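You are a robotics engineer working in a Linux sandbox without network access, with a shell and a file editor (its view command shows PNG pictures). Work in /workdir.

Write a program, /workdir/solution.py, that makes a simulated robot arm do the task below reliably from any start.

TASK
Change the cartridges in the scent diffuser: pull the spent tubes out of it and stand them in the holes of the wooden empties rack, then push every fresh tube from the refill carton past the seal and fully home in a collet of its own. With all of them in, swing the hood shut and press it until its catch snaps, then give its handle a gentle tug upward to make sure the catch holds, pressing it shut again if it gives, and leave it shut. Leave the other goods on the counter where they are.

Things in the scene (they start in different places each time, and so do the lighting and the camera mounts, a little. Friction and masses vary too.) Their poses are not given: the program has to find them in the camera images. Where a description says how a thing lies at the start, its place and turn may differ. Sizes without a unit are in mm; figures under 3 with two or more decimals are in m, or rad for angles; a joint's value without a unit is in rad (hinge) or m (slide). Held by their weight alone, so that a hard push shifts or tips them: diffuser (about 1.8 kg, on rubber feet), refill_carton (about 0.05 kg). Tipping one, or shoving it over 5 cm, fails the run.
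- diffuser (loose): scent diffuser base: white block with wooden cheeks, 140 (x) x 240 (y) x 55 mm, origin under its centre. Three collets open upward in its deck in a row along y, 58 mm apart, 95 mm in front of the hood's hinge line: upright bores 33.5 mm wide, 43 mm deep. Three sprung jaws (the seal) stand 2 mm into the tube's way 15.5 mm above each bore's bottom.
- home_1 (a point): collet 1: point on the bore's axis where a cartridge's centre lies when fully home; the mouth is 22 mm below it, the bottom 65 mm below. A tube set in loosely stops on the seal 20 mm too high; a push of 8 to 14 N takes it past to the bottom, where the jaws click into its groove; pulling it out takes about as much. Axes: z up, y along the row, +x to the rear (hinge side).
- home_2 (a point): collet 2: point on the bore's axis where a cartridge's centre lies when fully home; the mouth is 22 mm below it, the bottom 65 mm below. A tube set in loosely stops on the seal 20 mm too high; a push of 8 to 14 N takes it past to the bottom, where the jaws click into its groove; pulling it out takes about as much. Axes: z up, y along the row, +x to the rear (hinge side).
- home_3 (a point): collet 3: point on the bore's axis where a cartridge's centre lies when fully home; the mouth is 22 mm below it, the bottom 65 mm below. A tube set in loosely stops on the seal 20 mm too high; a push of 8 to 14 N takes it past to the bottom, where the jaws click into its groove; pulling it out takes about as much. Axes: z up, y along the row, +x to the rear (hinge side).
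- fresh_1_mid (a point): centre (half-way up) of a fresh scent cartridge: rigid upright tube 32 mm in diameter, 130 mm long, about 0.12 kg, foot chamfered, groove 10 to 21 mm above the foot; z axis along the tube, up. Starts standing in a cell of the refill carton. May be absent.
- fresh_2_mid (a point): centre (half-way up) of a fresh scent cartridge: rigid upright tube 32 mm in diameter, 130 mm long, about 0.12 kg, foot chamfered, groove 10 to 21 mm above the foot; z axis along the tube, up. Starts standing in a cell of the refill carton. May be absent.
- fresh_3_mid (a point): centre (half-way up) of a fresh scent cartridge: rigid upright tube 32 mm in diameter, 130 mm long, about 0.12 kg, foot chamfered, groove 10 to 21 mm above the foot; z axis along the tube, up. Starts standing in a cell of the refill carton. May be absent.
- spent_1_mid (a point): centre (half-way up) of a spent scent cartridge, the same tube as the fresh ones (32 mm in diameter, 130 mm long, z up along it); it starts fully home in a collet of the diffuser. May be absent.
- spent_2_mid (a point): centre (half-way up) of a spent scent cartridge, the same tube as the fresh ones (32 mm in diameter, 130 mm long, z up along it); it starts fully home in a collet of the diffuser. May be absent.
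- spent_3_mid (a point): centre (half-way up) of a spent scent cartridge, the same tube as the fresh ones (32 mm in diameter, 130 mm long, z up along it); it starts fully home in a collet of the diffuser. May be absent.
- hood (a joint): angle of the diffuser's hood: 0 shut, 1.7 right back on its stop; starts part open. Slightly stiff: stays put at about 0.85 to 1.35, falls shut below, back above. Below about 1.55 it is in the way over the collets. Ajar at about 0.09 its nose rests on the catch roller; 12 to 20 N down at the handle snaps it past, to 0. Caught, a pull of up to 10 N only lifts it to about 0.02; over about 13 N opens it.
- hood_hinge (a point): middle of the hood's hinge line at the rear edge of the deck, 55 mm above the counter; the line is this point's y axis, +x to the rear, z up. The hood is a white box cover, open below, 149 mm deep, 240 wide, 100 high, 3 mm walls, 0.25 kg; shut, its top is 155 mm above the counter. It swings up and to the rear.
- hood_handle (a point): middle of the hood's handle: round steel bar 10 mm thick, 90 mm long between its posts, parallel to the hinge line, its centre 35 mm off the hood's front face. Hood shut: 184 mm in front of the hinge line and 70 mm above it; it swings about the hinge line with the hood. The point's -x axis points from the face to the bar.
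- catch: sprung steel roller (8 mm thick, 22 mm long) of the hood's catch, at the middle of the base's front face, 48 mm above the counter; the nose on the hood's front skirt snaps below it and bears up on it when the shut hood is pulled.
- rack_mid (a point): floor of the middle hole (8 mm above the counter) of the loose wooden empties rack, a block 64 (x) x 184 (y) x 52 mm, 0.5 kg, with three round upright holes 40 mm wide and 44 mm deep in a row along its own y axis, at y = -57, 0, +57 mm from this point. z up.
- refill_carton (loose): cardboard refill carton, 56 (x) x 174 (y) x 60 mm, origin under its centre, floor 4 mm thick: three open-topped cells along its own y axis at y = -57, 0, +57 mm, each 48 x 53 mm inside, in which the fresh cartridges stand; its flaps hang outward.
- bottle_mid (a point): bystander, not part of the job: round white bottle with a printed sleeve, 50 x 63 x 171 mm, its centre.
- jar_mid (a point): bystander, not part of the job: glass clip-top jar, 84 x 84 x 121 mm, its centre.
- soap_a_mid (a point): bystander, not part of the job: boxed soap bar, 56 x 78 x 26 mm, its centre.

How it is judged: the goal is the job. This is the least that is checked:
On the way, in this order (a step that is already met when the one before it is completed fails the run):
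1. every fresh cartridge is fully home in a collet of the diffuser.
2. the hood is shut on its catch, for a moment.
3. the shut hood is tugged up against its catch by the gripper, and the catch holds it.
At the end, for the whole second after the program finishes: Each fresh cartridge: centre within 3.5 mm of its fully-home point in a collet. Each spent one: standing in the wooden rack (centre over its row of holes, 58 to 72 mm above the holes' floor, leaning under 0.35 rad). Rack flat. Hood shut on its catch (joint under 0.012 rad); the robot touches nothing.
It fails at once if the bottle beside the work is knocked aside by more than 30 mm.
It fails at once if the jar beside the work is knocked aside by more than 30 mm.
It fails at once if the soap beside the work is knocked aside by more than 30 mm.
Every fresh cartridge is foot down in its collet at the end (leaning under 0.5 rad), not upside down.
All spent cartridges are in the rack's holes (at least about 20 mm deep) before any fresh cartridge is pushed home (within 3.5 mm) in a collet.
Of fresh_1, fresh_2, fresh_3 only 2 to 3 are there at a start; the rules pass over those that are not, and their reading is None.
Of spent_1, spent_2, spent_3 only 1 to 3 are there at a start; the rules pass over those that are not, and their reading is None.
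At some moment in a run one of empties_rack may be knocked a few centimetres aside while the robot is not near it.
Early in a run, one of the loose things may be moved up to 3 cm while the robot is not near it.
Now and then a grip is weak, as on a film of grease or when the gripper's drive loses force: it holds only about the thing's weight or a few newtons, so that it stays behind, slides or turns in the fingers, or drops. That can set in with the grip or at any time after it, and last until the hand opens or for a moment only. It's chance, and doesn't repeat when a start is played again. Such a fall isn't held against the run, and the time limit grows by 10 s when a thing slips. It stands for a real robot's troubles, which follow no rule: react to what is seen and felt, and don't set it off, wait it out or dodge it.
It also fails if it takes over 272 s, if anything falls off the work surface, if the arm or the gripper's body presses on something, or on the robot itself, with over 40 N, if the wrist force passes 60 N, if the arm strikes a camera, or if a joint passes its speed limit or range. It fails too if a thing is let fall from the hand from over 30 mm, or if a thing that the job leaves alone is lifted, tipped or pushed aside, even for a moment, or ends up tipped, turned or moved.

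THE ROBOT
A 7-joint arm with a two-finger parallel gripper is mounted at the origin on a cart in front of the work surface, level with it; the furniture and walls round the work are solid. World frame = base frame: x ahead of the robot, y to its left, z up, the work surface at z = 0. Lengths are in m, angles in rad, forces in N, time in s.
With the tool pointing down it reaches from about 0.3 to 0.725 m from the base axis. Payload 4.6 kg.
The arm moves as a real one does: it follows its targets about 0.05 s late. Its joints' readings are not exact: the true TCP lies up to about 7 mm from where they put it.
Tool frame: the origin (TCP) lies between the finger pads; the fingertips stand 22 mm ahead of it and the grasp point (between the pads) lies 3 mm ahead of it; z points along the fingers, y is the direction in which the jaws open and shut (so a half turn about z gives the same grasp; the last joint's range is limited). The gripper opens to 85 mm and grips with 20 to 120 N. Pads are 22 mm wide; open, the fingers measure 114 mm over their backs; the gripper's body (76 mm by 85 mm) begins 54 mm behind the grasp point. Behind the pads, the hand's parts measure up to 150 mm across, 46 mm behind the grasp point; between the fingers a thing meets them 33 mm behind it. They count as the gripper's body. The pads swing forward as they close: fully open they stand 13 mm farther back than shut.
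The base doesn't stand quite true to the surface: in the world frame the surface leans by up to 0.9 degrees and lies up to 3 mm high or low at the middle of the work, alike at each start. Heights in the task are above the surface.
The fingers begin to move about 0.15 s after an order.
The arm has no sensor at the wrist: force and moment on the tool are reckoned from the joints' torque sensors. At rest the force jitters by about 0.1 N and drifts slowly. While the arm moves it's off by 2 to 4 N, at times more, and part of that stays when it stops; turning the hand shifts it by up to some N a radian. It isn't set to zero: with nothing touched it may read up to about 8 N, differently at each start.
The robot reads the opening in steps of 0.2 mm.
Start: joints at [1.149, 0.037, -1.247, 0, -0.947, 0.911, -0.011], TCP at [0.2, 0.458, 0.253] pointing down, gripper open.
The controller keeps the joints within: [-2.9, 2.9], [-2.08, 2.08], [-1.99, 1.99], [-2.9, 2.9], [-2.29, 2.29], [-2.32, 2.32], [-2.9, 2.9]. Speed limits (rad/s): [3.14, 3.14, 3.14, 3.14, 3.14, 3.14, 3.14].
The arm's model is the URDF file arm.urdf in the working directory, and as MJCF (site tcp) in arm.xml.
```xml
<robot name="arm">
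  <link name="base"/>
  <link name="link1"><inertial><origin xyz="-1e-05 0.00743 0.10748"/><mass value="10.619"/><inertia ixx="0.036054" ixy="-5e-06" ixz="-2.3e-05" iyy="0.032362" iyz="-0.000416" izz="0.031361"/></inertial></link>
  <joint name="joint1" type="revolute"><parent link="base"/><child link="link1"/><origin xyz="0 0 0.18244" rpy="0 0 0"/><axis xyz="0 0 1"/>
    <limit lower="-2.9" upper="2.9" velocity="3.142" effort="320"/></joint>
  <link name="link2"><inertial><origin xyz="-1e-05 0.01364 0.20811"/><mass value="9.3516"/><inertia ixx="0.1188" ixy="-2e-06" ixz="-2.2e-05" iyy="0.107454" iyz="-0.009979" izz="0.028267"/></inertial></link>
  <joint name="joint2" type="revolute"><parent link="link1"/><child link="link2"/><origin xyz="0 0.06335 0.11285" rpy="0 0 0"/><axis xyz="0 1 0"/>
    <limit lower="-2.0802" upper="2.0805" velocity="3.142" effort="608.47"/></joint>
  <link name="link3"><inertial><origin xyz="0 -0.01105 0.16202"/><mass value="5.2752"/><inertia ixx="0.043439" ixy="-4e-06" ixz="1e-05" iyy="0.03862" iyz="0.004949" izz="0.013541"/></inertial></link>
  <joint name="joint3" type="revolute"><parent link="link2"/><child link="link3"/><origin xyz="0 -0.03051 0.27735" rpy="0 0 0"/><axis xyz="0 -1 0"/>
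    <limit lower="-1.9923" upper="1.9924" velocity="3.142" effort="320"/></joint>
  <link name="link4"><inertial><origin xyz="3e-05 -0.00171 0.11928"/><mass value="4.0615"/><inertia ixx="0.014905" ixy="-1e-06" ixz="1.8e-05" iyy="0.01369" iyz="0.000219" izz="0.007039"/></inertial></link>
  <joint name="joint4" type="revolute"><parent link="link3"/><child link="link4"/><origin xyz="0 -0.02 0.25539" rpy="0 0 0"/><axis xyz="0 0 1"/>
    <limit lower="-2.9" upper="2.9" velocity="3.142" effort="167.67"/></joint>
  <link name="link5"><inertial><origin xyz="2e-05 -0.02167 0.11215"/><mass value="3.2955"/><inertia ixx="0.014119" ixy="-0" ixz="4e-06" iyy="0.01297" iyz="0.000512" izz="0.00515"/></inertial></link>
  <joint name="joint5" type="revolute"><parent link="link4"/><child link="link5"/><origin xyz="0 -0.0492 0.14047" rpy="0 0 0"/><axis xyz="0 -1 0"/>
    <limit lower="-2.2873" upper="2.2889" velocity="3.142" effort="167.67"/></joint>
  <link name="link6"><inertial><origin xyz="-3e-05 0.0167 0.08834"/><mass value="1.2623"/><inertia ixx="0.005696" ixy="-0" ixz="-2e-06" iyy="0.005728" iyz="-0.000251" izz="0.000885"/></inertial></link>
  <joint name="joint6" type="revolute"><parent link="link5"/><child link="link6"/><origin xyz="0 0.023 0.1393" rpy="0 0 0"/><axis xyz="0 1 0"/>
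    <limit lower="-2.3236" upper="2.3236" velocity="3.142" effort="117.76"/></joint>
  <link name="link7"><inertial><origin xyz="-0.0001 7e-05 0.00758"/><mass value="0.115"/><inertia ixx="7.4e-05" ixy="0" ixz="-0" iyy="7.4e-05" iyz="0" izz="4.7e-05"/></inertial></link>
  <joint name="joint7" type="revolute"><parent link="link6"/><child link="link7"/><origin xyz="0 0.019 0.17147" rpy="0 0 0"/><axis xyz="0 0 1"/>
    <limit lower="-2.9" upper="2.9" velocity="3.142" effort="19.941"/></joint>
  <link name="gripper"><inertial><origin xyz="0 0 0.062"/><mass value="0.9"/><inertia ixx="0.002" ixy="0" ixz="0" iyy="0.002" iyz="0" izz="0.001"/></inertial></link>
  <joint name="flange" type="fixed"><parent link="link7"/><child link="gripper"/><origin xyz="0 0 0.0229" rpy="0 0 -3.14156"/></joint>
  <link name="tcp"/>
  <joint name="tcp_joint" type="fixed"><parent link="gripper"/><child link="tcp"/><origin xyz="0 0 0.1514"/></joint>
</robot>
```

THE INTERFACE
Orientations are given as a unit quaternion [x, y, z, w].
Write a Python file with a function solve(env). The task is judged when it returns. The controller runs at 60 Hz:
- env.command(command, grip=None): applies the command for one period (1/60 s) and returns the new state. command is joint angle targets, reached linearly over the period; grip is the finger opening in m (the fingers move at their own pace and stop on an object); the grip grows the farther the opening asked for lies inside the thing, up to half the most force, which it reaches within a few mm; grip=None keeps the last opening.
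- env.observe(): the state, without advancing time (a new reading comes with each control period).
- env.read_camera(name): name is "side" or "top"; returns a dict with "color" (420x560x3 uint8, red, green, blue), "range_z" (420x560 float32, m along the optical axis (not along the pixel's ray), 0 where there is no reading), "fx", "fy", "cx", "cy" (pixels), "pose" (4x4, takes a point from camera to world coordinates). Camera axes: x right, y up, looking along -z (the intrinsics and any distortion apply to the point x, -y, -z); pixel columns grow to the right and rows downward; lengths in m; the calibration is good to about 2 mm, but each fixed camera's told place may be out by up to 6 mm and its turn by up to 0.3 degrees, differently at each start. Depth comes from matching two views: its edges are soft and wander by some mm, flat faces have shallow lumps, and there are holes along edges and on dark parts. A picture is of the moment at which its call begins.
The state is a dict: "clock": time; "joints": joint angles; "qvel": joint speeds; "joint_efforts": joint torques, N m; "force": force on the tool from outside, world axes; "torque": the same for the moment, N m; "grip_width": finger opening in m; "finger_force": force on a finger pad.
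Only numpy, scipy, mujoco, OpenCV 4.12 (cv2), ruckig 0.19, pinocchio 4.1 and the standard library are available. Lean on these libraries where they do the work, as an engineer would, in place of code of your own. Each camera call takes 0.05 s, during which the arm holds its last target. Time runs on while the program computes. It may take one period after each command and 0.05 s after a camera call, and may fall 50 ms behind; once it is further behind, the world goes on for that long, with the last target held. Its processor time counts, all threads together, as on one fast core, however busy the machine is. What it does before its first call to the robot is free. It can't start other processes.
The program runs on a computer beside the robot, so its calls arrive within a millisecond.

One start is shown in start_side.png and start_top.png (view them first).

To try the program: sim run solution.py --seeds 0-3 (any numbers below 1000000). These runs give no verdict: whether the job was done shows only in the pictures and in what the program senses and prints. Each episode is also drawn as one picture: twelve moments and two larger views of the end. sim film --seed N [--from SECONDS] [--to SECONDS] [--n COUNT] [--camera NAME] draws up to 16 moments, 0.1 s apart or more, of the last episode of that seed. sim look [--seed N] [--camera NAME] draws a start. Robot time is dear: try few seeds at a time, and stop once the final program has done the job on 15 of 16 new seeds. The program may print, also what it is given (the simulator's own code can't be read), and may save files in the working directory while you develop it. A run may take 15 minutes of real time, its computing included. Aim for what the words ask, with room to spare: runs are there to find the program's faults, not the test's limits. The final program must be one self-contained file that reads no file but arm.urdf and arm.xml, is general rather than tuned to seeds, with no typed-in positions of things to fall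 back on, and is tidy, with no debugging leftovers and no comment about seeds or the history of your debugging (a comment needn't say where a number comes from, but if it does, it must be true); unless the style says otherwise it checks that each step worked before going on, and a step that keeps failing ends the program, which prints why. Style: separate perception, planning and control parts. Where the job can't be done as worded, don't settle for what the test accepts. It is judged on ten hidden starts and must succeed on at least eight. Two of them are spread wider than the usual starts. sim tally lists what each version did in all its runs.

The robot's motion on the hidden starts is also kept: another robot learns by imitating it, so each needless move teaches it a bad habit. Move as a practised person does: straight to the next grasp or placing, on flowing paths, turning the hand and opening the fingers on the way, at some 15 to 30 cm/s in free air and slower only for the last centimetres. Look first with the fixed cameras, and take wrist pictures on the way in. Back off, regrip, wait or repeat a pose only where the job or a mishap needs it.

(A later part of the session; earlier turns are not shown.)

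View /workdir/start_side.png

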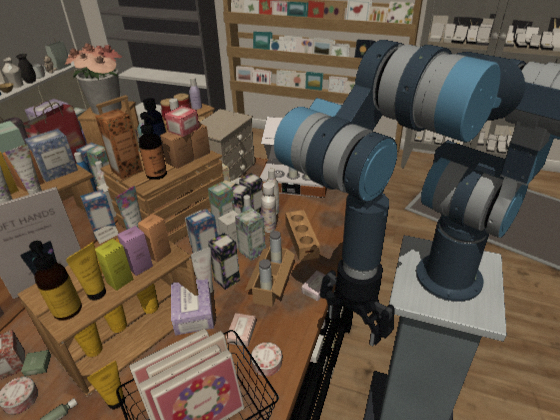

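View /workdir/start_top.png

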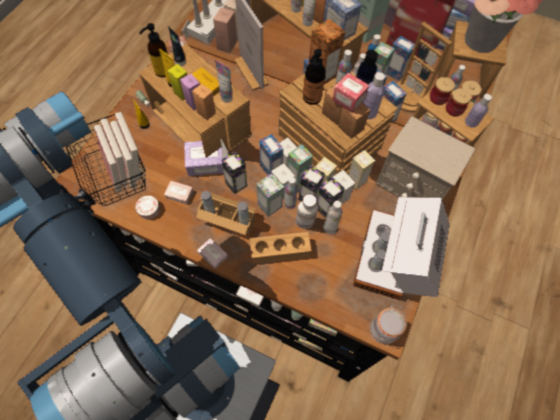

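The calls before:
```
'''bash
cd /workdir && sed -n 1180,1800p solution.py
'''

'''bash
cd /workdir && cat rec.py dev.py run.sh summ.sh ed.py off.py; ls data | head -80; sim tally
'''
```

```text

    def stop(self):
        """Drop the lead that the command has over the arm."""
        self.q = self.state["joints"].copy()
        self.here()

    def follow(self, path, opening=None, in_hole=0.0, firmly=False):
        """Run along a path, setting the fingers once under way.

        Over the first `in_hole` of the way a tube that slides ends the move. There, and at the start of
        a move made `firmly`, larger forces are allowed."""
        index, rate, last = 0.0, 1.0, len(path.way) - 1
        while True:
            way = np.interp(index, np.arange(last + 1), path.way)
            if opening is not None and way > min(0.06, path.way[-1] / 3):
                self.opening = opening
            try:
                self.step(path.at(index))
            except LostGrip:
                for index in index + np.cumsum(np.linspace(rate, 0, 15)):
                    self.step(path.at(index))
                raise
            if np.linalg.norm(self.force() - np.median(self.forces, 0)) > (35 if way < max(in_hole, 0.02 * firmly) else 13):
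                self.stop()
                raise Bump("the hand met something")
            if self.slid and way < in_hole:
                raise WeakGrip("the grip is weak")
            if index >= last:
                return
            # A tube that has slid hangs lower than is known, so the end of the way is taken slowly.
            if self.slid and path.end_speed and path.way[-1] - way < 0.07:
                rate = max(rate - 0.04, 0.4)
            index = min(index + rate, last)

    def draw_back(self, distance):
        start = self.here()
        self.follow(Path([start, shifted(start, -distance * tool_axes(start)[:, 2])], slow_start=[(0.015, 0.08)]), firmly=True)

    def close_on(self, width, final, doubt):
        """Close on a thing that cannot give way, centring the hand on it; doubt is how far off it may be."""
        self.here()
        rest, calm = self.force(6), 0
        for _ in range(120):
            self.opening = max(self.opening - (0.14 if self.opening > width + 2 * doubt else 0.045) * DT, final)
            force = self.force(2) - rest
            jaws = tool_axes(self.pose)[:, 1]
            sideways = beyond((force @ jaws) * jaws, 0.8)
            others = beyond(force - (force @ jaws) * jaws, 2.5)
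            self.step(shifted(self.pose, np.clip(self.YIELD * sideways + 0.001 * others, -0.04, 0.04) * DT))
            gripping = self.state["finger_force"] > 15 or self.opening <= final
            calm = calm + 1 if gripping and np.linalg.norm(sideways) < 1.0 else 0
            if self.state["finger_force"] > 15:
                self.opening = final
            if calm >= (4 if self.state["finger_force"] > 15 else 20):
                break
        self.forces = deque([rest] * 10, maxlen=self.forces.maxlen)
        return self.state["finger_force"] > 5 and abs(self.state["grip_width"] - width) < 0.004

    def grip_tube(self, doubt):
        if not self.close_on(2 * TUBE_RADIUS, self.TUBE_SQUEEZE, doubt):
            return False
        self.held_width, self.slid = self.state["grip_width"], False
        return True

    def set_fingers(self, opening):
        self.held_width, self.slid, self.opening = None, False, opening
        self.step(self.here())

    def finish_opening(self):
        self.here()
        for _ in range(60):
            self.step(self.pose)
            if self.state["grip_width"] > self.opening - 0.008 and self.state["finger_force"] < 1:
                break
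        self.forces = deque([self.state["force"]], maxlen=self.forces.maxlen)

    def lower(self, floor, speeds, push, overrun, snug=0.0, rest=None):
        """Lower the held tube, sliding down chamfers, until it bears the force `push`.

        floor is the TCP's height when the tube is expected to stand, and speeds are (heights over it, speeds).
        Within `snug` of the floor the hand yields sideways to the bore. Returns the height left over the floor,
        or None if nothing had stopped the hand at `overrun` below it."""
        rest = np.median(self.forces, 0) if rest is None else rest
        trail, touched_at, speed = deque(maxlen=6), np.inf, None
        for _ in range(600):
            force, height = self.force() - rest, self.actual()[2] - floor
            trail.append(height)
            if force[2] > 0.85 * push and len(trail) == trail.maxlen and trail[0] - height < 0.0005:
                return height
            if height < -overrun:
                return None
            pose, limit = self.pose.copy(), min(np.interp(height, *speeds), 0.025 if self.slid else 1)
            if force[2] > 3.5:
                if height < touched_at - 0.002:
                    pose[2] = max(pose[2], floor + height - 0.0006)
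                touched_at = height
                speed = min(limit, 0.0012 * (push - force[2]))
            else:
                speed = limit if speed is None else min(limit, max(speed, 0.008) + 0.25 * DT)
            if force[2] > 2.5 or height < snug:
                pose[:2] += np.clip(self.YIELD * beyond(force[:2], 1.2), -0.03, 0.03) * DT
            pose[2] -= speed * DT
            self.step(pose)
        raise Bump("the tube does not settle")


class HandleHold:
    """The hand on the hood's handle: it follows the handle's arc and yields across it."""

    def __init__(self, control, grip, angle, rest):
        self.control, self.grip, self.angle, self.rest = control, grip, angle, rest
        self.offset = control.pose - grip(angle)
        self.radius = np.linalg.norm(HANDLE)
        self.slack = 0

    def opening_force(self):
        """Force with which the hand drives the handle toward open."""
        return -(self.control.force() - self.rest) @ self._tangent()

    def _tangent(self):
        diffuser = self.control.belief["diffuser"]
        return unit(on_hood([*diffuser[:3], self.angle + 1e-3], HANDLE) - on_hood([*diffuser[:3], self.angle], HANDLE))

    def _go(self, angle):
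        control, tangent = self.control, self._tangent()
        force = control.force(2) - self.rest
        across = beyond(force - (force @ tangent) * tangent, 1.5)
        self.offset[:3] += np.clip(0.0015 * across, -0.03, 0.03) * DT
        self.angle = angle
        control.step(self.grip(angle) + self.offset)
        self.slack = self.slack + 1 if control.state["finger_force"] < 1 else 0
        if self.slack > 5:
            raise LostGrip("the handle slipped out of the fingers")

    def swing(self, goal, end_speed=0.0):
        """Swing the hood to an angle; returns False if it is stopped on the way."""
        start, sign = self.angle, np.sign(goal - self.angle)
        ways = np.linspace(0, abs(goal - start) * self.radius, 100)
        for way in timing(ways, np.where(ways < ways[-1] - 0.006, 0.2, 0.05), end_speed, acceleration=0.5):
            self._go(start + sign * way / self.radius)
            if sign * self.opening_force() > 8:
                return False
        return True

    def press(self):
        """Press until the catch has snapped and the hood lies on the base; False if nothing resists."""
        peak, snapped = 0.0, False
        for _ in range(360):
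            force = -self.opening_force()
            peak = max(peak, force)
            snapped = snapped or (peak > 8 and force < 0.35 * peak)
            if force > (8 if snapped else 23):
                return True
            if self.angle < -0.08:
                return False
            speed = min(0.02 if snapped else 0.035, 0.002 * (27 - force))
            self._go(self.angle - speed * DT / self.radius)
        return False

    def tug(self, pull=7.5):
        """Pull up gently and let off again; returns whether the hood stayed down."""
        slack, held = self.angle, 0
        for _ in range(240):
            force = self.opening_force()
            if force < -2:
                slack = self.angle
            if (self.angle - slack) * self.radius > 0.011:
                return False
            held += force > pull - 1
            if held > 20:
                break
            self._go(self.angle + np.clip(0.0018 * (pull - force), -0.01, 0.014) * DT / self.radius)
        while self.opening_force() > -1 and self.angle > slack:
            self._go(self.angle - 0.015 * DT / self.radius)
        return held > 20


# --------------------------------------------------------------------------------------------- job

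class Job:
    TRIES = 4
    ENTRY = 0.004                   # height over a hole's rim from which a tube is felt in
    TUBE_OPENING, HANDLE_OPENING = 0.056, 0.036
    RACK_DEPTH, COLLET_DEPTH = RACK_Z - RACK_FLOOR, DECK_Z - COLLET_FLOOR
    # Heights over the floor, and the speeds there.
    RACK_SPEEDS = [0.006, 0.016, 0.034, 0.040], [0.016, 0.08, 0.08, 0.035]
    COLLET_SPEEDS = [0.003, 0.008, 0.022, 0.028, 0.035, 0.039], [0.02, 0.035, 0.035, 0.05, 0.05, 0.03]
    GENTLY = [0.0], [0.018]
    HOME_PUSH = 22                  # N, well over what the seal takes

    def __init__(self, env, arm):
        self.belief = Belief(arm)
        self.see = Perception(env, self.belief)
        self.plan = Planner(self.see)
        self.hand = Controller(env, self.belief)
        self.lookout = self.hand.pose   # where the arm hides nothing from the top camera
        self.way_out = np.zeros(3)      # the straight move that frees the hand from where it is
        self.source = None              # the hand's pose at the hole from which it is about to lift a tube
        self.touched = False            # whether the arm has been tied to the diffuser by touch

    def run(self):
        self.see.survey()
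        self.attempt("opening the hood", self.open_hood)
        if not self.see.loaded:
            raise Failure("no spent cartridge is seen in the diffuser")
        while self.see.loaded:
            if self.attempt("gripping a spent cartridge", self.take_spent):
                self.attempt("standing a spent cartridge in the rack", self.to_rack)
        while self.see.fresh:
            self.attempt("gripping a fresh cartridge", self.take_fresh)
            self.attempt("pushing a fresh cartridge home", self.to_collet)
        self.attempt("shutting the hood", self.shut_hood)
        print(f"done: {len(self.see.racked)} taken out, {len(self.see.loaded)} put in, hood shut and tested")

    def attempt(self, name, step):
        for tries in range(self.TRIES):
            try:
                return step(tries > 0)
            except Mishap as mishap:
                print(f"{name}: {mishap}")
                self.back_off()
        raise Failure(f"{name} failed {self.TRIES} times")

    def back_off(self):
        """Draw the hand back, letting go of anything but a tube, and look at everything again."""
        hand, see = self.hand, self.see
        if hand.held_width is None:
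            hand.set_fingers(min(max(hand.opening, hand.state["grip_width"] + 0.024), 0.07))
            hand.finish_opening()
        hand.draw_back(0.05)
        self.way_out, self.source = np.zeros(3), None
        pictures = see.take("side", "top")
        see.see_hand(pictures[:1])
        see.see_hood(pictures)
        see.see_diffuser(pictures)
        see.see_rack(pictures)
        see.see_carton(pictures)

    def travel(self, goal, way_in, opening=None, in_hole=0.0, **pace):
        hang = None if self.hand.held_width is None else self.belief["held"][1]
        corners = self.plan.route(self.hand.here(), self.way_out, goal, way_in, hang)
        self.way_out = np.zeros(3)
        self.hand.follow(Path(corners, **pace), opening, in_hole)

    # The hood.

    def take_handle(self, look):
        grip = self.plan.handle_grip(self.hand.pose[3], self.HANDLE_OPENING)

        def target():
            angle = min(self.belief["diffuser"][3], HOOD_OPEN - 0.015)
            return angle, grip(angle), -tool_axes(grip(angle))[:, 2]

        angle, pose, back = target()
        if look:
            self.travel(shifted(pose, 0.05 * back), 0.005 * back, self.HANDLE_OPENING)
            pictures = self.see.take("side", "top")
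            self.see.see_hand(pictures[:1])
            self.see.see_diffuser(pictures)
            angle, pose, back = target()
            self.hand.follow(Path([self.hand.here(), shifted(pose, 0.035 * back), pose], 0.006, slow_end=[(0.02, 0.07)]))
        else:
            self.travel(pose, 0.06 * back, self.HANDLE_OPENING, slow_end=[(0.02, 0.07)])
        rest = self.hand.force(8)
        if not self.hand.close_on(0.010, self.hand.HANDLE_SQUEEZE, 0.003):
            raise Mishap("the fingers missed the handle")
        return HandleHold(self.hand, grip, angle, rest)

    def open_hood(self, again):
        hand, see = self.hand, self.see
        if again and self.belief["diffuser"][3] > 1.6:
            pictures = see.take("side", "top")
        else:
            self.take_handle(look=not again).swing(HOOD_OPEN - 0.055)
            hand.set_fingers(self.HANDLE_OPENING)
            pictures = see.take("side", "top")
            see.see_hand(pictures[:1])
            self.way_out = -0.04 * tool_axes(hand.pose)[:, 2]
        if see.see_hood(pictures) < 1.55:
            raise Mishap("the hood is not fully open")
        see.check_collets(pictures)
        see.see_carton(pictures)
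        hand.finish_opening()
        # From here the hood falls back onto its stop.
        self.belief.reset("diffuser", HOOD_OPEN, 3)

    def shut_hood(self, _):
        hold = self.take_handle(look=False)
        if hold.angle > 0.2:
            if not hold.swing(0.14, end_speed=0.035) and hold.angle > 0.2:
                raise Mishap("something is in the hood's way")
            hold.rest = np.median(self.hand.forces, 0)
        for _ in range(2):
            if not hold.press():
                raise Mishap("the handle slid in the fingers")
            if hold.tug():
                break
            print("the handle came up under the tug")
        else:
            raise Mishap("the catch does not hold")
        self.hand.set_fingers(self.HANDLE_OPENING - 0.004)
        self.hand.finish_opening()
        self.hand.draw_back(0.06)
        if self.see.see_hood(self.see.take("side", "top")) > 0.05:
            raise Mishap("the hood is ajar")

    # Taking hold of a cartridge.

    def choose(self, seats, opening, toward, facing_camera=False):
        """The (name, hand pose) of the seat that leaves the hand most room and lies nearest a place."""
        grips = {name: self.plan.tube_grip(seat, self.hand.pose[3], opening, facing_camera) for name, seat in seats.items()}
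        name = min(grips, key=lambda n: grips[n][0] + 3 * np.linalg.norm(grips[n][1][:2] - toward[:2]))
        return name, grips[name][1]

    def pick(self, pose, opening, doubt, look, depth):
        """Grip the tube that stands `depth` deep in a hole; look(pictures) is called as the fingers start to close."""
        hand = self.hand
        self.travel(pose, 0.075 * UP, opening, slow_end=[(0.015, 0.09)], slow_start=[(0.01, 0.1)])
        hand.set_fingers(2 * TUBE_RADIUS + 2 * doubt + 0.002)
        look(self.see.take("side", "top"))
        if not hand.grip_tube(doubt):
            raise Mishap("the fingers missed the tube")
        self.belief.reset("held", [0.0, HANG])
        self.source, self.way_out = hand.pose, (depth + 0.04) * UP

    def take_spent(self, again):
        see = self.see
        if again:
            see.check_collets(see.take("side", "top"))
        if not see.loaded:
            return False
        if len(see.racked) == len(ROW):
            raise Failure("the rack is full, yet a tube is seen in the diffuser")
        opening, doubt = (self.TUBE_OPENING, 0.003) if self.touched else (self.TUBE_OPENING + 0.008, 0.008)
        collet, pose = self.choose({i: see.collet(i) for i in see.loaded}, opening, self.belief["rack"], facing_camera=True)
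        self.pick(pose, opening, doubt, see.see_rack, self.COLLET_DEPTH)
        see.feel_foot(self.hand.state["joints"], lambda: see.collet(collet), "diffuser", [0.0007, 0.0009, 0.0005])
        see.loaded.discard(collet)
        self.touched = True
        return True

    def take_fresh(self, _):
        see = self.see
        cell, pose = self.choose({c: see.fresh_foot(c) for c in see.fresh}, self.TUBE_OPENING, self.belief["diffuser"])
        self.pick(pose, self.TUBE_OPENING, 0.003, see.see_hand, CARTON_Z - CARTON_FLOOR)
        see.feel_foot(self.hand.state["joints"], lambda: see.fresh_foot(cell), f"fresh{cell}", [0.0007, 0.1, 0.0005])
        see.fresh.discard(cell)

    def carry(self, goal, way_in, sealed=False, **pace):
        """Take the held tube to goal(); if it slides while still in its hole, set it back and grip it anew."""
        hand, way_out = self.hand, self.way_out
        lift = [(0.008, 0.03), (0.04, 0.12)] if sealed else [(0.04, 0.15)]
        for _ in range(self.TRIES):
            try:
                self.way_out = way_out
                self.travel(goal(), way_in, in_hole=0.0 if self.source is None else 0.038, slow_start=lift, **pace)
                self.source = None
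                return
            except WeakGrip:
                print("the grip is weak: taking a new one")
            hand.stop()
            hand.held_width = None
            hand.lower(self.source[2], self.GENTLY, push=5, overrun=0.0)
            hand.set_fingers(2 * TUBE_RADIUS + 0.012)
            hand.finish_opening()
            # A tube set back in a collet may stand higher, on the seal.
            higher = 0.006 if sealed else 0.0
            hand.follow(Path([hand.here(), shifted(self.source, higher * UP)]))
            if not hand.grip_tube(0.002):
                raise LostGrip("the fingers missed the tube")
            self.belief.reset("held", HANG + higher, 1)
        raise Failure("the grip stays weak")

    # Placing a cartridge.

    def over(self, seat, pose, height):
        """The hand pose, turned as in pose, that holds the tube's foot at a height over seat."""
        return np.r_[seat + height * UP - tool_axes(pose) @ self.belief.foot_in_hand(), pose[3:]]

    def insert(self, entry, depth, speeds, push, overrun, snug, pitch):
        """Lower the held tube from entry into a hole, feeling round for the hole if it lands on the rim.

        Returns whether the tube has borne the push, and has not slid instead."""
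        hand, rest = self.hand, None
        floor = entry[2] - depth - self.ENTRY
        x, y = tool_axes(entry)[:, :2].T
        for angle in np.radians([0, 180, 240, 300, 60, 120, 0]):
            try:
                left = hand.lower(floor, speeds, push, overrun, snug, rest)
            except LostGrip:
                if hand.pose[2] - floor > depth:
                    raise
                return False
            if left is None or left < depth - 0.007:
                return left is not None
            print("the tube landed on the rim")
            raised = shifted(hand.pose, 0.004 * UP)
            beside = shifted(entry, pitch * (np.cos(angle) * x + np.sin(angle) * y))
            hand.follow(Path([hand.pose, raised, np.r_[beside[:2], raised[2:]]], 0.001), firmly=True)
            rest = hand.force(4)
            speeds = speeds[0], np.minimum(speeds[1], 0.02)
        raise Mishap("the tube finds no hole")

    def to_rack(self, _):
        see, hand, depth = self.see, self.hand, self.RACK_DEPTH
        if hand.held_width is None and not self.retrieve(spent=True):
            return

        def choose_hole():
            return self.choose({i: see.hole(i) for i in range(3) if i not in see.racked}, self.TUBE_OPENING - 0.006, came_from)

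        came_from = shifted(hand.here(), self.way_out)
        hole, pose = choose_hole()
        # The rack may have been knocked aside, so it is looked at once more, from over the tubes in it.
        height = TUBE_LENGTH + 0.015 if see.racked else depth + 0.04
        self.carry(lambda: self.over(see.hole(hole), pose, height), 0.01 * UP, sealed=True)
        before, pictures = see.hole(hole), see.take("side")
        see.see_hand(pictures)
        if not see.see_rack(pictures):
            print("the rack is not where it was: making way for the cameras")
            self.travel(np.r_[came_from[:2], max(came_from[2], 0.22), pose[3:]], np.zeros(3))
            if not see.see_rack(see.take("side", "top")):
                raise Mishap("the rack is not seen")
        if np.linalg.norm(see.hole(hole) - before) > 0.008:
            hole, pose = choose_hole()
        entry = self.over(see.hole(hole), pose, depth + self.ENTRY)
        self.approach(entry, lambda: self.travel(entry, 0.025 * UP, slow_end=[(0.015, 0.07)], end_speed=0.035))
        stands = self.insert(entry, depth, self.RACK_SPEEDS, push=5, overrun=0.025, snug=0.0, pitch=0.009)
        if stands and not hand.slid:
            see.feel_foot(hand.state["joints"], lambda: see.hole(hole), "rack", [0.004, 0.004, 0.001])
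        see.racked.add(hole)
        hand.set_fingers(self.TUBE_OPENING - 0.006)
        pictures = see.take("top", "side")
        see.see_hand(pictures[:1])
        see.check_collets(pictures[:1])
        see.see_carton(pictures)
        hand.finish_opening()
        self.way_out = 0.055 * UP

    def approach(self, entry, move):
        """Make a move that ends at entry; a tube that hangs low may touch down a little before."""
        try:
            move()
        except Bump:
            gap = self.hand.pose - entry
            if np.linalg.norm(gap[:2]) > 0.005 or gap[2] > 0.035:
                raise

    def to_collet(self, _):
        see, hand, depth = self.see, self.hand, self.COLLET_DEPTH
        if hand.held_width is None and not self.retrieve(spent=False):
            return
        free = {i: see.collet(i) for i in range(3) if i not in see.loaded}
        # The far collets are filled first, so that no tube has to be lifted over another.
        collet, pose = self.choose(free, self.TUBE_OPENING, 2 * self.belief["diffuser"][:2] - hand.pose[:2], facing_camera=True)

        def entry():
            return self.over(see.collet(collet), pose, depth + self.ENTRY)

        self.approach(entry(), lambda: self.carry(entry, 0.055 * UP, slow_end=[(0.02, 0.06)], end_speed=0.03))
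        if not self.insert(entry(), depth, self.COLLET_SPEEDS, self.HOME_PUSH, overrun=0.006, snug=depth - 0.001, pitch=0.006):
            self.push_home(collet)
        elif not hand.slid:
            see.feel_foot(hand.state["joints"], lambda: see.collet(collet), "diffuser", [0.0008, 0.0008, 0.001])
        self.leave_collet(collet)

    def leave_collet(self, collet):
        see, hand = self.see, self.hand
        see.loaded.add(collet)
        hand.set_fingers(self.TUBE_OPENING)
        pictures = see.take("side", "top")
        see.see_hand(pictures[:1])
        see.see_carton(pictures)
        hand.finish_opening()
        self.way_out = 0.055 * UP

    def push_home(self, collet):
        """Take a new grip on a tube that may still stand on the seal, and push it down."""
        hand = self.hand
        floor = self.see.collet(collet)[2] + HANG - 0.004
        for _ in range(self.TRIES):
            print("the tube is not known to be home: pushing it with a new grip")
            hand.set_fingers(2 * TUBE_RADIUS + 0.016)
            hand.finish_opening()
            hand.follow(Path([hand.here(), np.r_[hand.pose[:2], floor + 0.02, hand.pose[3:]]]))
            if hand.close_on(2 * TUBE_RADIUS, hand.TUBE_SQUEEZE, 0.002):
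                if hand.lower(floor, ([0.0], [0.022]), self.HOME_PUSH, 0.006, self.COLLET_DEPTH) is not None:
                    return
        raise Failure("a fresh cartridge does not go home")

    # A dropped cartridge.

    def retrieve(self, spent):
        """Find a dropped tube and grip it again. Returns False if it has landed where it was to go."""
        see, hand = self.see, self.hand
        see.stray_floor = None
        self.travel(self.lookout, np.zeros(3), self.TUBE_OPENING)
        top, = see.take("top")
        see.see_rack([top])
        see.see_carton([top])
        tube, known = see.find_stray(top), set(see.loaded)
        see.check_collets([top])
        caught, see.loaded = see.loaded - known, known
        if tube is not None:
            foot, head = tube
            holes = [i for i in range(3) if np.linalg.norm(see.hole(i) - foot) < 0.012]
            if head[2] - foot[2] < 0.1:
                foot = self.stand_up(foot, head, see.free_spots(top))
                see.see_stray(see.take("side", "top"), foot)
            elif spent and holes:
                see.racked.update(holes)
                return False
            else:
                see.see_stray([top], foot)
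        elif not caught:
            raise Failure("the dropped tube is not seen")
        elif spent:
            # It may stand on the seal, higher than it did.
            foot = see.collet(caught.pop()) + 0.006 * UP
            self.belief.reset("stray", foot[:2])
            see.stray_floor = foot[2]
        else:
            collet = caught.pop()
            _, pose = self.plan.tube_grip(see.collet(collet), hand.pose[3], self.TUBE_OPENING, facing_camera=True)
            self.travel(shifted(pose, 0.016 * UP), 0.075 * UP, slow_end=[(0.015, 0.09)])
            self.push_home(collet)
            self.leave_collet(collet)
            return False
        _, pose = self.choose({"stray": see.stray_foot()}, self.TUBE_OPENING + 0.008, hand.pose)
        self.pick(pose, self.TUBE_OPENING + 0.008, 0.005, see.see_hand, CARTON_Z if see.stray_floor else 0.0)
        see.feel_foot(hand.state["joints"], see.stray_foot, "stray", [0.0007, 0.1, 0.0005])
        see.stray_floor = None
        return True

    def stand_up(self, foot, head, spots):
        """Pick up a tube that lies, and stand it on the counter; returns where."""
        hand = self.hand
        plan = self.plan.standing_up(hand.q, hand.here(), foot, head, spots)
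        if plan is None:
            raise Failure("the dropped tube lies where the hand cannot stand it up")
        approach, carry, spot = plan
        hand.follow(Path(approach, slow_end=[(0.03, 0.05)]), self.TUBE_OPENING - 0.004)
        if not hand.close_on(2 * TUBE_RADIUS, hand.TUBE_SQUEEZE, 0.004):
            raise Mishap("the fingers missed the dropped tube")
        carry[0] = hand.here()
        hand.follow(Path(carry, slow_start=[(0.02, 0.08)], slow_end=[(0.02, 0.05)], end_speed=0.018), firmly=True)
        holds = hand.state["finger_force"] > 5
        if not holds or hand.lower(carry[-1][2] - 0.006, self.GENTLY, push=5, overrun=0.02) is None:
            raise Mishap("the dropped tube slipped again")
        hand.set_fingers(self.TUBE_OPENING + 0.008)
        hand.finish_opening()
        hand.draw_back(0.06)
        return spot


def solve(env):
    try:
        Job(env, Arm()).run()
    except Failure as failure:
        print(f"stopped: {failure}")
```

```text
import numpy as np, pickle, hashlib
class Rec:
    def __init__(s,env): s.env=env; s.log=[]; s.pics=[]; s.id=None; s.notes=[]
    def command(s,q,grip=None):
        st=s.env.command(q,grip); s.log.append((np.array(q),grip,st)); return st
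    def observe(s): return s.env.observe()
    def read_camera(s,n):
        st=s.env.observe(); c=s.env.read_camera(n); s.pics.append((n,st,c))
        if s.id is None: s.id=hashlib.md5(c['pose'].tobytes()).hexdigest()[:6]
        return c
    def save(s):
        pickle.dump(dict(log=s.log,pics=s.pics,notes=s.notes),open(f'/workdir/data/r_{s.id}.pkl','wb')); print('HASH',s.id)
import sys,time,traceback; sys.path.insert(0,'/workdir')
import numpy as np
from rec import Rec
import solution as S
np.set_printoptions(precision=1,suppress=True,linewidth=200)
def solve(env):
    env=Rec(env);clk=lambda:env.observe()['clock']
    def wrap(cls,name,show=None,quiet=False):
        f=getattr(cls,name)
        def g(self,*a,**k):
            t=time.process_time();c=clk();r=f(self,*a,**k);dt=time.process_time()-t
            msg=f"{c:6.2f} {name} cpu{dt*1e3:.0f} {show(self,a,r) if show else ''}"
            env.notes.append(msg)
            if not quiet: print(msg)
            return r
        setattr(cls,name,g)
    of=S.Belief.fuse
    def fuse(self,m,k,n):
        v=m();r=of(self,m,k,n);(print('       fuse',k[-1],v*1e3,r) if k[-1]=='diffuser' or not r else 0);return r
    S.Belief.fuse=fuse
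    ot=S.Perception.take
    def take(self,*n):
        env.notes.append(('belief',len(env.pics),self.belief.x.copy(),self.belief.cov.copy(),set(self.fresh),set(self.loaded),set(self.racked)));return ot(self,*n)
    S.Perception.take=take
    wrap(S.Perception,'survey',lambda s,a,r:(s.fresh,s.loaded,s.belief['diffuser']*1e3))
    wrap(S.Perception,'see_hand',lambda s,a,r:r,True)
    wrap(S.Perception,'see_hood',lambda s,a,r:round(r,3))
    wrap(S.Perception,'check_collets',lambda s,a,r:s.loaded)
    for n in('see_rack','see_carton','see_diffuser'): wrap(S.Perception,n,None,True)
    for n in('route','tube_grip','handle_grip'): wrap(S.Planner,n,None,True)
    wrap(S.Controller,'close_on',None,True)
    wrap(S.Controller,'lower',lambda s,a,r:None if r is None else round(r*1e3,1))
    for n in('swing','press','tug'): wrap(S.HandleHold,n,lambda s,a,r:(r,round(s.angle,3),s.offset[:3]*1e3))
    try: S.solve(env)
    except Exception: print(traceback.format_exc())
    finally: env.save()
#!/bin/bash
# usage: run.sh prog seeds tag
sim run $1 --seeds $2 > log_$3.txt 2>&1
awk -v t=$3 '/^seed/{s=$2;gsub(":","",s)} /HASH/{print "mv data/r_"$NF".pkl data/"t"_"s".pkl"}' log_$3.txt | sh
cat log_$3.txt
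grep -v -E "HASH|drawn|printed|swing|survey|check_collets|see_hood|peaks" $1 | awk '/^seed/{printf "\n%s\n", $0; next} /fuse|lower|press cpu|tug cpu/{gsub(/cpu[0-9]+|np.float64|array|np\./,""); gsub(/ +/," "); printf "%s |", $0; next} {printf "\n   >>%s\n", $0}'
grep peaks $1 | grep -o "{.*" | tr '\n' ' '
s=open('solution.py').read()
def rep(a,b):
    global s
    assert s.count(a)==1,(s.count(a),a)
    s=s.replace(a,b)
def cut(a,b,new=''):
    global s
    i=s.index(a);j=s.index(b,i);s=s[:i]+new+s[j:]
def save(): open('solution.py','w').write(s)
import pickle,numpy as np,cv2,time,sys
import solution as S
from u import load
np.set_printoptions(precision=3,suppress=True,linewidth=200)
class Fake:
    def __init__(s,pics): s.pics=list(pics);s.i=0
    def observe(s): return s.pics[s.i][1]
    def read_camera(s,n):
        assert s.pics[s.i][0]==n,(n,s.pics[s.i][0]); s.i+=1; return s.pics[s.i-1][2]
def start(seed):
    d=load(seed);return Fake([('top',d['s'],d['top'][0]),('top',d['s'],d['top'][1]),('side',d['s'],d['side'][0])])
def overlay(pic,outs,box,Z=4):
    im=cv2.resize(pic.colour[...,::-1].astype(np.uint8),None,fx=Z,fy=Z,interpolation=cv2.INTER_CUBIC)
    for o in outs:
        for u in pic.project(o[:,0]): cv2.circle(im,tuple(np.round(((u+.5)*Z-.5)*4).astype(int)),3,(0,0,255),-1,cv2.LINE_AA,2)
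    return im[box[1]*Z:box[3]*Z,box[0]*Z:box[2]*Z]
def outs(P,pic):
    b=P.belief
    return [S.to_counter(b['rack'],S.RACK_OUTLINE),S.to_counter(b['carton'],S.CARTON_OUTLINE),S.diffuser_outline(b['diffuser'])]+[S.standing_tube_outline(f,pic.eye) for f in P.standing_tubes()]
def tile(ims,n):
    ims=ims+[ims[0]*0]*(-len(ims)%n);return np.vstack([np.hstack(ims[i:i+n]) for i in range(0,len(ims),n)])
from pl import L
def looks(r):
    for n in r['notes']:
        if isinstance(n,tuple):
            b=S.Belief(S.Arm());fill(b,n);P=S.Perception(None,b);P.fresh,P.loaded,P.racked=map(set,n[4:7])
            nxt=[m[1] for m in r['notes'] if isinstance(m,tuple) and m[1]>n[1]]+[len(r['pics'])]
            yield P,[S.Picture(nm,c,st['joints'],b) for nm,st,c in r['pics'][n[1]:nxt[0]]],r['pics'][n[1]][1]['clock']
def hand_outline(p):
    position, axes = p.belief.hand(p.joints)
    return S.cylinder_outline(position, -axes[:, 2], p.eye, sides=[(0.0321, 0.185, 0.26), (0.0377, 0.116, 0.148)],rims=[(0.0321, 0.1743), (0.0292, 0.1514)])
def fill(b,n):
    I=np.arange(len(b.x)) if len(n[2])==len(b.x) else np.setdiff1d(np.arange(len(b.x)),b.index['stray'])
    b.x[I]=n[2];b.cov[np.ix_(I,I)]=n[3]
b_10.pkl
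b_3.pkl
b_4.pkl
b_5.pkl
b_6.pkl
b_7.pkl
b_8.pkl
b_9.pkl
c_11.pkl
c_12.pkl
c_13.pkl
c_14.pkl
c_15.pkl
c_16.pkl
c_17.pkl
c_18.pkl
c_19.pkl
c_20.pkl
c_21.pkl
c_22.pkl
d_0.pkl
d_11.pkl
d_2.pkl
d_4.pkl
e_12.pkl
e_13.pkl
e_18.pkl
e_19.pkl
e_21.pkl
e_22.pkl
res.pkl
s0.pkl
s1.pkl
s10.pkl
s11.pkl
s12.pkl
s13.pkl
s14.pkl
s15.pkl
s2.pkl
s3.pkl
s4.pkl
s5.pkl
s6.pkl
s7.pkl
s8.pkl
s9.pkl
version 1, grab.py: 4 runs, on seeds 0-3; peak wrist force 0 N, highest fall 0 mm, largest shift of a thing to be left alone 0 mm
version 2, grab.py: 12 runs, on seeds 4-15; peak wrist force 0 N, highest fall 0 mm, largest shift of a thing to be left alone 0 mm
version 3, e1.py: 2 runs, on seeds 0-1; peak wrist force 67 N, highest fall 0 mm, largest shift of a thing to be left alone 0 mm
version 4, e2.py: 1 runs, on seeds 1; peak wrist force 30 N, highest fall 0 mm, largest shift of a thing to be left alone 0 mm
version 5, dev.py: 4 runs, on seeds 0-3; peak wrist force 28 N, highest fall 0 mm, largest shift of a thing to be left alone 0 mm
version 6, dev.py: 20 runs, on seeds 3-22; peak wrist force 34 N, highest fall 0 mm, largest shift of a thing to be left alone 0 mm
version 7, drop.py: 4 runs, on seeds 0,2,4,11; peak wrist force 65 N, highest fall 4 mm, largest shift of a thing to be left alone 0 mm
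version 8, dev.py: 8 runs, on seeds 12-13,18-19,21-24; peak wrist force 26 N, highest fall 16 mm, largest shift of a thing to be left alone 19 mm
The program as it stands hasn't run.
```

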